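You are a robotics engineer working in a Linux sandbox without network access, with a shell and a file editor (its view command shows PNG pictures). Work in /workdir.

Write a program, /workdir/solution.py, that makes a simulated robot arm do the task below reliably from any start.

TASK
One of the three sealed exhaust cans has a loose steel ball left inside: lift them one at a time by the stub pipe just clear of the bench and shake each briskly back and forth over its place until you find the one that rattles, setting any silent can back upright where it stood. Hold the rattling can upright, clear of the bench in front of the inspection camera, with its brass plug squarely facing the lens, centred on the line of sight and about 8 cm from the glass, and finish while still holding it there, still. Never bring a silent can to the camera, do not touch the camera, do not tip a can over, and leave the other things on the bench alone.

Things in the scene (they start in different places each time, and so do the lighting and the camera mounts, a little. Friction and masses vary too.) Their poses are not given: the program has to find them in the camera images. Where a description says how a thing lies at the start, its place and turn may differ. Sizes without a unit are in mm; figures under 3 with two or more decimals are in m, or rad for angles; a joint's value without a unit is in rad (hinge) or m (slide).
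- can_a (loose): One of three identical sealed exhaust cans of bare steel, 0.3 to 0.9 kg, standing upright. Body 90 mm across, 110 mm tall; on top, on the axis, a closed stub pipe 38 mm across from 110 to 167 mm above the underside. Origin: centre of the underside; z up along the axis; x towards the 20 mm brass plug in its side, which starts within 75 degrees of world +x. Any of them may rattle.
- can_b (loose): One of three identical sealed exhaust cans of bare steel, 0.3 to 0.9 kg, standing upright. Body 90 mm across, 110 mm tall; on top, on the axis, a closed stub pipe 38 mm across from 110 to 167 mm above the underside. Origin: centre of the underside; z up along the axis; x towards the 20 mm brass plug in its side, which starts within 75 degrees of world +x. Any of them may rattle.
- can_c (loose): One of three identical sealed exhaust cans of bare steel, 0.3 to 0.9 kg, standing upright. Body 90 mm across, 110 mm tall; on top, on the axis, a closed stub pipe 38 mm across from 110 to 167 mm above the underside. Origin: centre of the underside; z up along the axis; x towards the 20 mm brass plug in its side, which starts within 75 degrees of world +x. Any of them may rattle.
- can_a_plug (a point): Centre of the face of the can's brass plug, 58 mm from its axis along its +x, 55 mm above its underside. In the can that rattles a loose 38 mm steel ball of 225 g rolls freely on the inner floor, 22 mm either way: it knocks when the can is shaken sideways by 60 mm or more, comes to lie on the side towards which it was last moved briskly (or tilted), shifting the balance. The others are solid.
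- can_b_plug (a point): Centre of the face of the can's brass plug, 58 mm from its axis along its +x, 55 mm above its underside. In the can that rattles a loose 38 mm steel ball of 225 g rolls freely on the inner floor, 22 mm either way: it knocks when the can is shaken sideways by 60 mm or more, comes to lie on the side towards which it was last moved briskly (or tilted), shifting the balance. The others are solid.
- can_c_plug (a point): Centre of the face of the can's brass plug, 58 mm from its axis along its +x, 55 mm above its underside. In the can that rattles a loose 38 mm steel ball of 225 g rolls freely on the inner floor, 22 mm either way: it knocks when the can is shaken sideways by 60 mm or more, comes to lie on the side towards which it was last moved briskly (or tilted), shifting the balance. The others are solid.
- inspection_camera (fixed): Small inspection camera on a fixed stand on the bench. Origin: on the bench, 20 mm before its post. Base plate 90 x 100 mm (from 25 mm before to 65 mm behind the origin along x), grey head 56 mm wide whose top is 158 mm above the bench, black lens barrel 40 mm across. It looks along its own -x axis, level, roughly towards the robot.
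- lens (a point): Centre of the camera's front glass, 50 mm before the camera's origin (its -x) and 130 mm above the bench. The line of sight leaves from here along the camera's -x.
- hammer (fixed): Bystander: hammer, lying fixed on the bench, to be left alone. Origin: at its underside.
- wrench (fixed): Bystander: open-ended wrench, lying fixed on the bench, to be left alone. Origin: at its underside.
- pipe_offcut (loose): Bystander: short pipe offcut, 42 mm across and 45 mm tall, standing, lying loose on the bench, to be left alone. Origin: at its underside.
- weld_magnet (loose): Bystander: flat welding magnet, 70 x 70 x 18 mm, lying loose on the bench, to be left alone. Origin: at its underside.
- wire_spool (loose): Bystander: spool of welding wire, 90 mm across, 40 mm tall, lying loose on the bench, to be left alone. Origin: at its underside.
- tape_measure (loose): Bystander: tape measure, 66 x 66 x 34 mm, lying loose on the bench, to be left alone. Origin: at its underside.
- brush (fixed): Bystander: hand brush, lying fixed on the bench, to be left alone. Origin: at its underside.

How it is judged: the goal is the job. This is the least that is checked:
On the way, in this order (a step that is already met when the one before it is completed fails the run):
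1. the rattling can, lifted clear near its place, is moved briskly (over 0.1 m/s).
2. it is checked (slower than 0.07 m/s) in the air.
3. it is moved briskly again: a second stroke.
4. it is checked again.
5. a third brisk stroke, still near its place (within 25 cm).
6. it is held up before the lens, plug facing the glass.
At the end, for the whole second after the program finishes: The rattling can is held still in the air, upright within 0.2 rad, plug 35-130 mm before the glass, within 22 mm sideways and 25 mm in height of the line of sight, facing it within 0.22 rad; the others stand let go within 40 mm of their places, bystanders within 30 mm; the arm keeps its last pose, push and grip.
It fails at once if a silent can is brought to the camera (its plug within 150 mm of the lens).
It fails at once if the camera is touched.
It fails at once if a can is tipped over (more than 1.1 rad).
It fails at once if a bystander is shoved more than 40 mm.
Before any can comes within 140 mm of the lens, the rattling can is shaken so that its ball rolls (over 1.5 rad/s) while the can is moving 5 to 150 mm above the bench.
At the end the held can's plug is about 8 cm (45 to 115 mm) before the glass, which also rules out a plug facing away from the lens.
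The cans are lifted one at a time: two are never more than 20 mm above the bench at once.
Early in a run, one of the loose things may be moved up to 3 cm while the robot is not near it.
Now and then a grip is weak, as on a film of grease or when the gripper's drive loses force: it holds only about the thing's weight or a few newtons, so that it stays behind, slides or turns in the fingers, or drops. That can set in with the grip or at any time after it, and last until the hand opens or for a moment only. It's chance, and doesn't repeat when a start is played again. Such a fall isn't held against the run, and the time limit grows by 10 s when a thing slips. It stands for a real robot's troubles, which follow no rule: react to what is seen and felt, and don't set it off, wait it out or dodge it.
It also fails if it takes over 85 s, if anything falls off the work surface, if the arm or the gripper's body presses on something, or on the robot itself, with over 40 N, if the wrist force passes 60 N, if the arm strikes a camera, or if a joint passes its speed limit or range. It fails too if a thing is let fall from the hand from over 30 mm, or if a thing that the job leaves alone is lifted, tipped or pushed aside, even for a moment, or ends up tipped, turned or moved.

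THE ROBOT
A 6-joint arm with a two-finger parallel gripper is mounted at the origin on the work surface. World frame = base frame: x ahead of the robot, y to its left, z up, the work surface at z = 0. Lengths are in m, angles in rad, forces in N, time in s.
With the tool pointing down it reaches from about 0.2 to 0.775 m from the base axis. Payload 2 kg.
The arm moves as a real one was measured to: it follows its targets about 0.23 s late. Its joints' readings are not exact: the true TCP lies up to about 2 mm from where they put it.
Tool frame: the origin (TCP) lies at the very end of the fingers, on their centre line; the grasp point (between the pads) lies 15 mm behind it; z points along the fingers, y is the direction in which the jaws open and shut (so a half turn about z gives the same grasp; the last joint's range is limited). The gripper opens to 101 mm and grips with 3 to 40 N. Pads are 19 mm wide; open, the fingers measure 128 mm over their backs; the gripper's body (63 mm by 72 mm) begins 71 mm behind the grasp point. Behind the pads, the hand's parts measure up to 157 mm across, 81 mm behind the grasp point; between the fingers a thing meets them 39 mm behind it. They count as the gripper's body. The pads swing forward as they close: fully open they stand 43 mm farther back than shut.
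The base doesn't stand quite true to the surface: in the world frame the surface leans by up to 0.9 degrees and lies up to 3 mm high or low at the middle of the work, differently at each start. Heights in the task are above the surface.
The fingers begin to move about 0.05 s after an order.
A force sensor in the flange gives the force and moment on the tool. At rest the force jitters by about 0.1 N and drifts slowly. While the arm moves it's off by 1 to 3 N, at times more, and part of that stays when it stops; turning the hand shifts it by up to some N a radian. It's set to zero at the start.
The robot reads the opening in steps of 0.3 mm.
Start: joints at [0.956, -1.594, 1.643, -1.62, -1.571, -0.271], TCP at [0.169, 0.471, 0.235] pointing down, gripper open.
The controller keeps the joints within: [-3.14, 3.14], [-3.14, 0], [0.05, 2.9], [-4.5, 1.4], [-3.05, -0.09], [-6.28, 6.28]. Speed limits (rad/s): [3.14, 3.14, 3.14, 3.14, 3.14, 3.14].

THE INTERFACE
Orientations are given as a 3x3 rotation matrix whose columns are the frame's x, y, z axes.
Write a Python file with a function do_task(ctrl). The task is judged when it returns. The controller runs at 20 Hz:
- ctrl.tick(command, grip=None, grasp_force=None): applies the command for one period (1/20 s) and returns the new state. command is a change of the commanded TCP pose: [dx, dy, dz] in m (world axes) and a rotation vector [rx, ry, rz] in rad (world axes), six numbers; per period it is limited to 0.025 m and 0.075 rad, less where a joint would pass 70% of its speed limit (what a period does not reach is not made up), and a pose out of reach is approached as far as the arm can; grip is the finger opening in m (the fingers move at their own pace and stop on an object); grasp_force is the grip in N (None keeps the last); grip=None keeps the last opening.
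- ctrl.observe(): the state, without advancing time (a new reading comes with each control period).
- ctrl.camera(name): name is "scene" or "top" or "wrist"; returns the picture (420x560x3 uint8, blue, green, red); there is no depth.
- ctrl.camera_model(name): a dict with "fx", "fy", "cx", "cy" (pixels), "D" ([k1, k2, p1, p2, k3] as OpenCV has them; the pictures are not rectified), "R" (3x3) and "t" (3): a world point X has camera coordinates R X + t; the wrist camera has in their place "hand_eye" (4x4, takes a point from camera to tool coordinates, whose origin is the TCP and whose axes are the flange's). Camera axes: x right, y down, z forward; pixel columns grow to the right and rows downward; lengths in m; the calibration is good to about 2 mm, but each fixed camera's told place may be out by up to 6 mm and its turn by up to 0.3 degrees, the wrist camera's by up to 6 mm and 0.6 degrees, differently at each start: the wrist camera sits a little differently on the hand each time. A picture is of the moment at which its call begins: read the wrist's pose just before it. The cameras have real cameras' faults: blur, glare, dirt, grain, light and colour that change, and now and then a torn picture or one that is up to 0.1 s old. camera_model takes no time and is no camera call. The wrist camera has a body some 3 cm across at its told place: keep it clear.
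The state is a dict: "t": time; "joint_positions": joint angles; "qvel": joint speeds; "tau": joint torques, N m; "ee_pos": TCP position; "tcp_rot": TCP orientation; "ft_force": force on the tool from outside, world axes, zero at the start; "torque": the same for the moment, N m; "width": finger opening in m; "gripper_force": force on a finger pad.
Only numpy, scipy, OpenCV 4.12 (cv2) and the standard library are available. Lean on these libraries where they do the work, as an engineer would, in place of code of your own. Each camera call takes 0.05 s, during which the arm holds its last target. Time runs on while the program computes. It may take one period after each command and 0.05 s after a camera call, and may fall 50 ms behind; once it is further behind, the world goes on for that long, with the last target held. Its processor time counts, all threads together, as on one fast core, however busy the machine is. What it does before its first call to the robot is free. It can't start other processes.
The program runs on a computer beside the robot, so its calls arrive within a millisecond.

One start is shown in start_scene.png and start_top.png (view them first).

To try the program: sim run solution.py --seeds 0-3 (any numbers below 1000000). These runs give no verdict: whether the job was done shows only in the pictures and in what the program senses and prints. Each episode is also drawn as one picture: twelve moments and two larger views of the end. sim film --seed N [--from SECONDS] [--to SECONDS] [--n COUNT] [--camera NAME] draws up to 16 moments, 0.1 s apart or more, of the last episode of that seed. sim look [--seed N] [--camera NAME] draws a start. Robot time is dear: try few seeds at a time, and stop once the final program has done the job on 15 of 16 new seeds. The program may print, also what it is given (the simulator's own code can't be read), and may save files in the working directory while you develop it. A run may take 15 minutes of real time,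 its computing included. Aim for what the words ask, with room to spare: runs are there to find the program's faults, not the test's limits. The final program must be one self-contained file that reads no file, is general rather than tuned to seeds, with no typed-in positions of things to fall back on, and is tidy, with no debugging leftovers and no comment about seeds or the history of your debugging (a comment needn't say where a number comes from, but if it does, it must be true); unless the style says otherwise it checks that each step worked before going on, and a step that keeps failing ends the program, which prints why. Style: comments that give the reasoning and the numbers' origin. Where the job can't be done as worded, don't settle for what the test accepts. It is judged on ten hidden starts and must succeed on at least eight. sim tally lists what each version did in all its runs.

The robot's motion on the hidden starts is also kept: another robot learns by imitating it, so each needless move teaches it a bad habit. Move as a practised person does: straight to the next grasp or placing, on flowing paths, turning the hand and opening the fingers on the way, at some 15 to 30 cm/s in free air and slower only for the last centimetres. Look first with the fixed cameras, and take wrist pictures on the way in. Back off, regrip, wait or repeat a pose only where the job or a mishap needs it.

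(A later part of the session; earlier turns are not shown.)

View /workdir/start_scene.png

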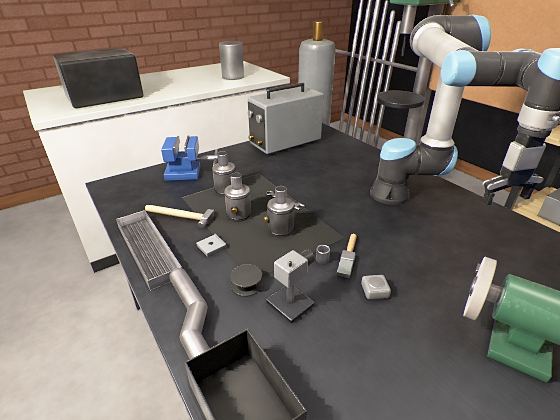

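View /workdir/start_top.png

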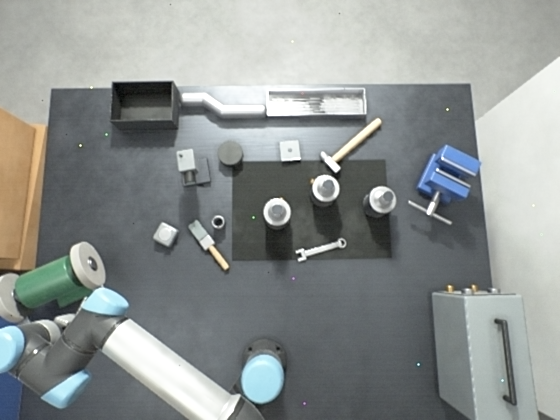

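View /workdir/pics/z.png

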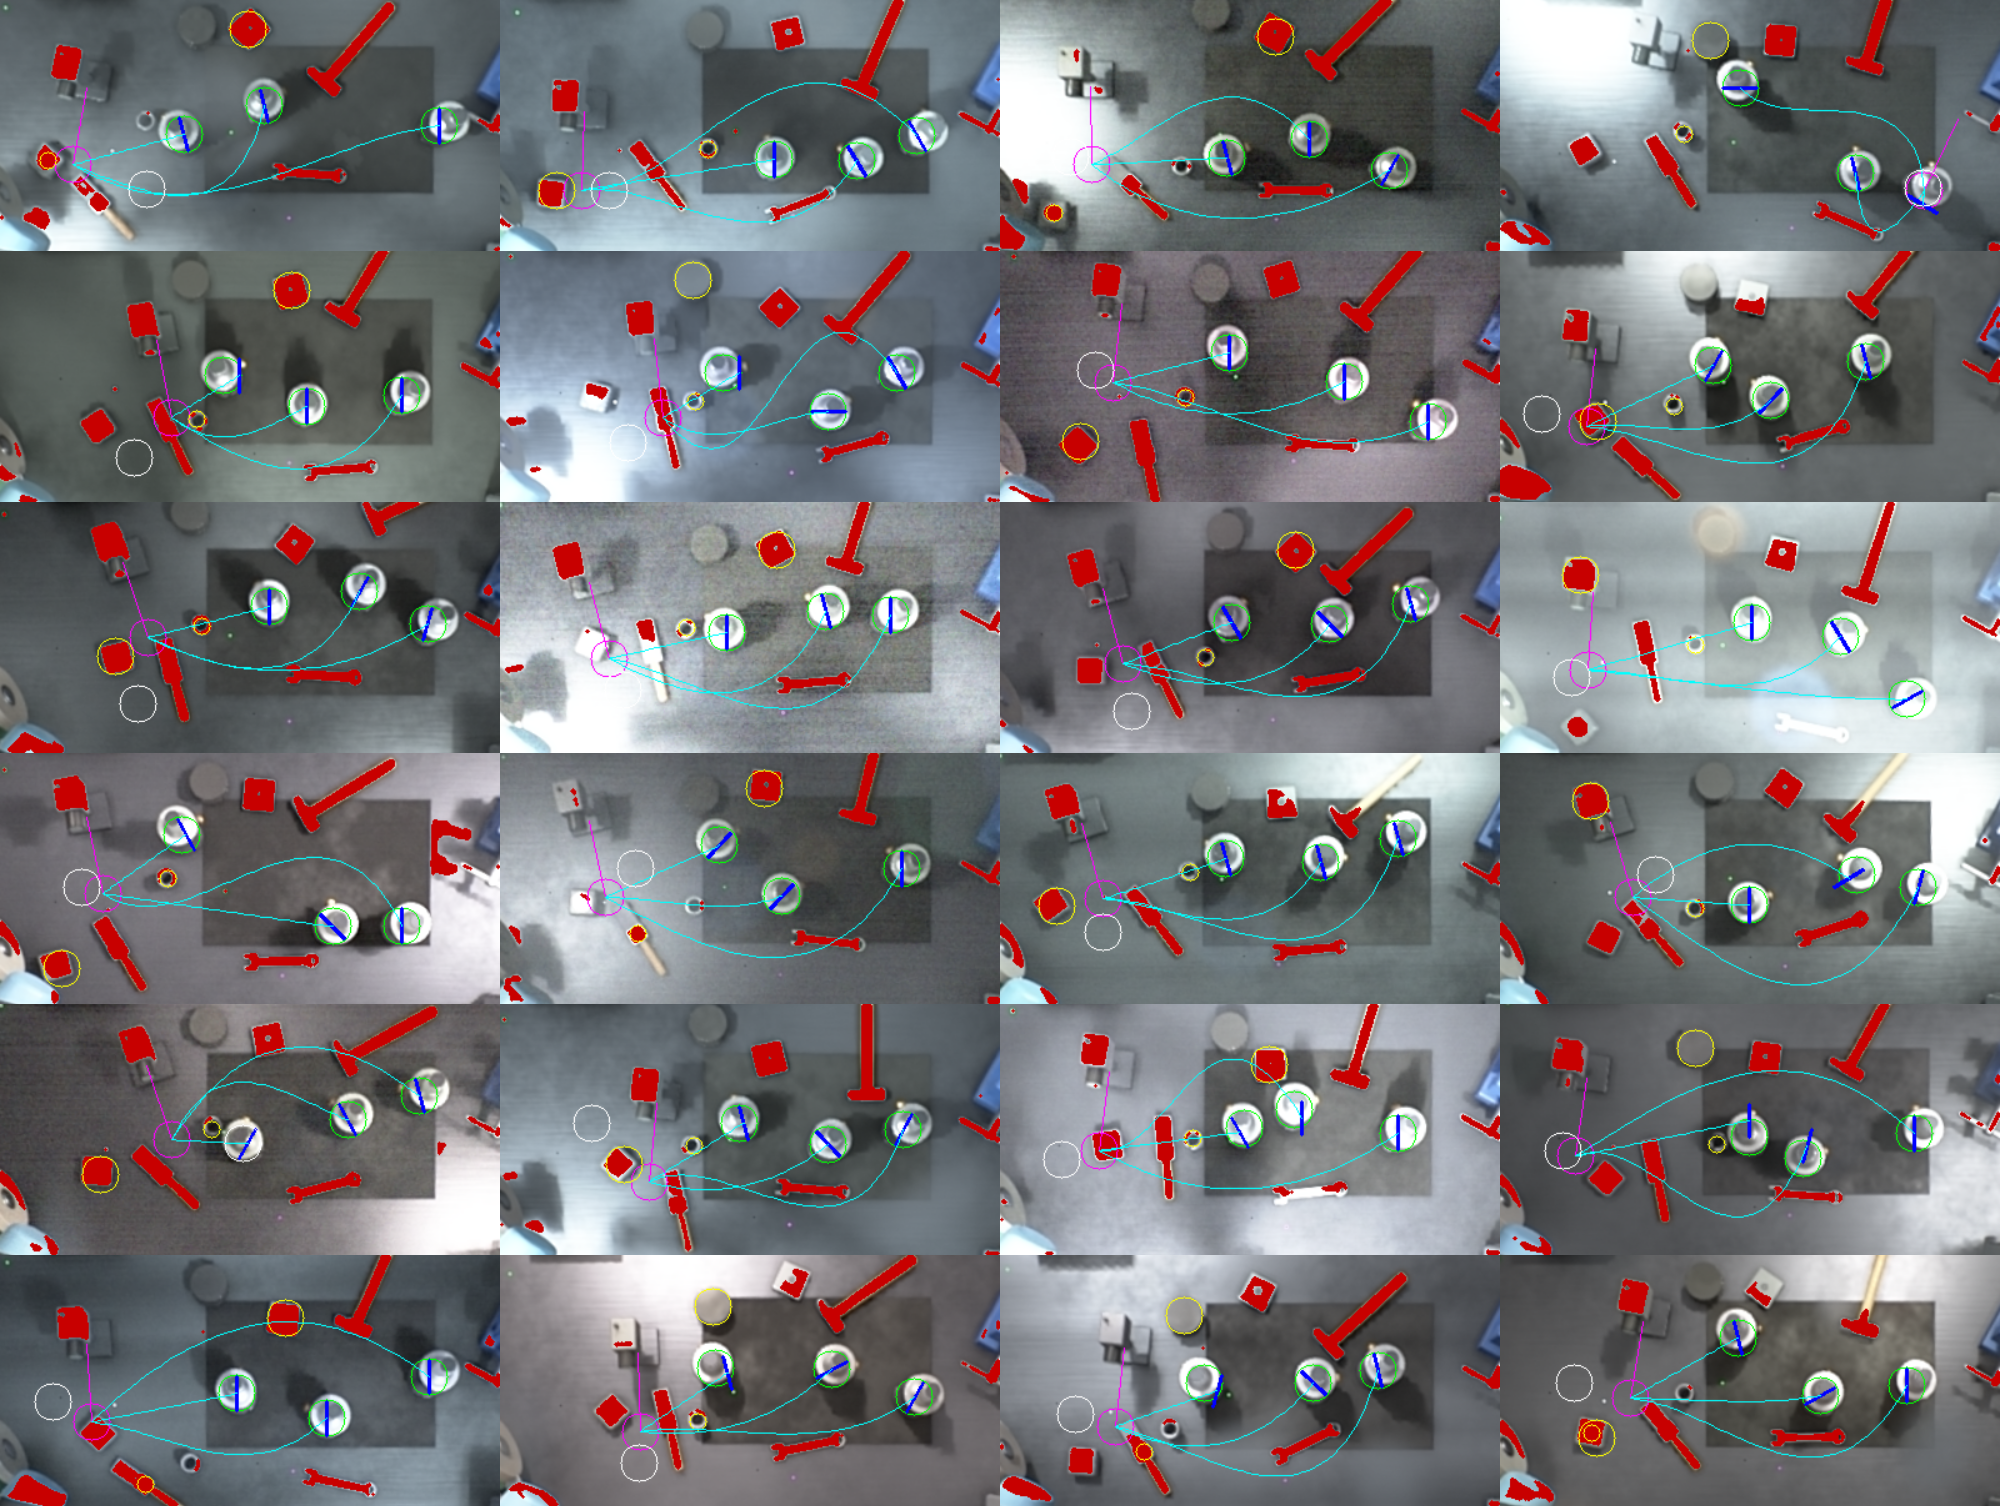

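```bash
cd /workdir; python3 - <<'E'
s=open('solution.py').read()
s=s.replace("[0.0070, 0.0659, -0.0698], [0.0068, 0.0632, -0.0435],\n                      [0.0068, 0.0505, -0.0435], [-0.0095, 0.0505, -0.0445],\n                      [-0.0095, 0.0509, -0.0626]","[0.007, 0.0631, -0.0737], [0.007, 0.0632, -0.0435],\n                      [0.007, 0.0506, -0.0435], [-0.0095, 0.0508, -0.0445],\n                      [-0.0095, 0.0510, -0.0625]")
a=s.index("        plan = top.plan_edges(HEAD_TOP)");b=s.index("        rough = max(")
s=s[:a]+'''        # Either camera may propose them, since glare can hide the head from the other.
        yaws = np.arange(-0.9, 0.91, 0.15)
        candidates = []
        for proposer in top, scene:
            plan = proposer.plan_edges(HEAD_TOP)
            scores = np.array([plan_match(plan, head_top_edges() @ turn(a).T) for a in yaws])
            for cell in peaks(scores.max(0), 10):
                yaw = yaws[scores[:, cell[0], cell[1]].argmax()]
                candidates.append([fit(view, on_bench(cell), [yaw], 0.006 if view is proposer else 0.021)
                                   for view in (top, scene)])
'''+s[b:]
s=s.replace("if min(f[1] for f in fits) < 0.25 or abs","if fits[0][1] + fits[1][1] < 0.65 or abs")
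s=s.replace("< 0.45:\n            raise Failure(\"three","< 0.7:\n            raise Failure(\"three")
s=s.replace("self.find_bystanders(top)","self.find_bystanders(top, scene)").replace("def find_bystanders(self, top)","def find_bystanders(self, top, scene)")
a=s.index("        for radius, height in OFFCUT, SPOOL:");b=s.index("        grey = np.uint8(15")
s=s[:a]+'''        for (radius, height), circles in (OFFCUT, (1.0, 0.78)), (SPOOL, (1.0,)):
            edges = np.concatenate([arc(radius * share, height, 48) for share in circles])
            found = []
            for cell in peaks(plan_match(top.plan_edges(height), edges) * ~hidden, 20):
                place, _ = top.locate(edges, on_bench(cell), 0.003)
                score = top.roundness(edges, place) + scene.roundness(
                    edges, scene.locate(edges, place, 0.015)[0])
                found.append((score, place))
            found.sort(key=lambda f: -f[0])
            self.rounds += [[place, radius, edges] for _, place in found[:2]]
'''+s[b:]
s=s.replace('''    def match(self, edges, places):
        """Score (about 0 on nothing, 0.5 on the thing) of an edge model at each place."""
''','''    def support(self, edges, places):
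        """How well the picture bears out each point of an edge model, at each place."""
''').replace("        return (np.abs(gx * ty - gy * tx) - 0.5 * np.abs(gx * tx + gy * ty)).mean(1)\n",'''        return np.abs(gx * ty - gy * tx) - 0.5 * np.abs(gx * tx + gy * ty)

    def roundness(self, edges, place):
        """Support of the weaker points: high for a faint circle, low for a bright square."""
        return np.percentile(self.support(edges, place[None]), 25)
''').replace("self.match(edges, places)","self.support(edges, places).mean(1)")
s=s.replace("Height is searched along","The score is about 0.1 on nothing and 0.5 on the thing. Height is searched along\n       ").replace("self.relief > 25","self.relief > 16").replace("np.abs(self.relief) > 15","np.abs(self.relief) > 12")
s=s.replace("self.move_over(to, 0.4, delay=0.1)","self.move_over(to, 0.4, delay=0.05)")
open('solution.py','w').write(s)
E
sed -i 's/for p,r,_ in b.rounds: cv2.circle(im,P(p),int(r\/CELL),(0,255,255))/for n,(p,r,_) in enumerate(b.rounds): cv2.circle(im,P(p),int(r\/CELL),(0,255,255) if n%2==0 else (0,128,255))/' dev/t1.py
OMP_NUM_THREADS=1 OPENBLAS_NUM_THREADS=1 python3 dev/t1.py "range(24)"
```

View /workdir/pics/z.png

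```text
0 0.41s [-2.6  2.2 -2.3] 0.41 [0.96 1.06 1.1  0.52 0.62 0.63] [0.591 0.39 ] -0.18 lensd 0.251
1 0.38s [-1.1 -3.8  0. ] 0.66 [1.13 1.07 1.   0.48 0.49 0.61] [0.533 0.397] -0.03 lensd 0.463
2 0.40s [-4.9  1.5  2.2] 0.37 [1.07 1.2  1.09 0.45 0.52 0.54] [0.594 0.381] 0.02 lensd 0.350
3 0.40s [ 2.1 -0.  -3. ] 0.53 [1.15 1.07 0.94 0.48 0.52 0.6 ] [0.675 0.233] -0.16 lensd 0.222
4 0.40s [1.8 0.4 6. ] 0.64 [1.05 1.12 1.09 0.52 0.63 0.48] [0.586 0.223] 0.2 lensd 0.154
5 0.41s [4.1 1.5 3.8] 0.37 [1.   1.07 1.06 0.46 0.62 0.53] [0.589 0.227] 0.11 lensd 0.160
6 0.42s [ 1.5  2.6 -3.8] 0.61 [1.11 1.03 1.09 0.44 0.44 0.64] [0.673 0.306] -0.1 lensd 0.273
7 0.39s [ 1.1 -1.1 -0. ] 0.49 [1.13 1.14 1.18 0.66 0.58 0.46] [0.567 0.368] -0.12 lensd 0.287
8 0.42s [-0.4 -1.9  0. ] 0.6 [1.31 1.19 1.06 0.56 0.71 0.61] [0.655 0.302] 0.32 lensd 0.338
9 0.40s [ 2.4  2.2 -0.8] 0.34 [1.05 1.08 1.13 0.52 0.43 0.6 ] [0.608 0.384] 0.26 lensd 0.325
10 0.40s [-3.  -3.4  3.8] 0.66 [1.1  1.   1.05 0.6  0.63 0.47] [0.594 0.351] 0.26 lensd 0.298
11 0.39s [-3.8  2.3  2.2] 0.74 [1.11 0.95 0.92 0.5  0.5  0.67] [0.585 0.374] -0.07 lensd 0.385
12 0.40s [ 4.1 -0.8 -3.8] 0.66 [1.17 1.14 1.12 0.42 0.49 0.52] [0.648 0.389] 0.2 lensd 0.217
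13 0.40s [ 1.   3.4 -1.5] 0.55 [1.04 1.11 1.18 0.44 0.57 0.45] [0.638 0.385] 0.21 lensd 0.302
14 0.41s [-1.   1.1 -0.8] 0.55 [1.15 1.04 1.06 0.46 0.63 0.45] [0.632 0.403] 0.29 lensd 0.335
15 0.41s [ 3.  -5.6 -3.8] 0.67 [1.24 1.17 1.03 0.48 0.41 0.74] [0.634 0.334] 0.3 lensd 0.354
16 0.41s [-1.7 -0.8 -3. ] 0.59 [1.27 1.14 1.15 0.45 0.35 0.42] [0.653 0.246] 0.33 lensd 0.257
17 0.40s [ 4.4 -0.8 -1.5] 0.42 [1.1  1.09 0.93 0.51 0.62 0.61] [0.562 0.222] -0.09 lensd 0.204
18 0.40s [-1.4  1.5 -4.5] 0.46 [1.03 0.98 0.97 0.52 0.52 0.57] [0.637 0.337] -0.12 lensd 0.341
19 0.40s [ 0. -3.  0.] 0.6 [1.16 1.14 1.19 0.49 0.53 0.53] [0.622 0.391] -0.13 lensd 0.407
20 0.42s [ 1.8  0.7 -1.5] 0.7 [1.28 1.33 1.04 0.55 0.68 0.49] [0.588 0.389] 0.06 lensd 0.364
21 0.41s [ 3.5 -0.  -0.8] 0.51 [1.05 1.1  0.91 0.43 0.53 0.58] [0.566 0.267] 0.03 lensd 0.185
22 0.41s [-1.   0.8  1.5] 0.51 [1.24 1.15 1.17 0.41 0.5  0.57] [0.577 0.299] -0.12 lensd 0.200
23 0.41s [ 0.5  0.4 -4.5] 0.67 [1.22 1.18 1.09 0.62 0.49 0.47] [0.642 0.255] -0.16 lensd 0.236
```

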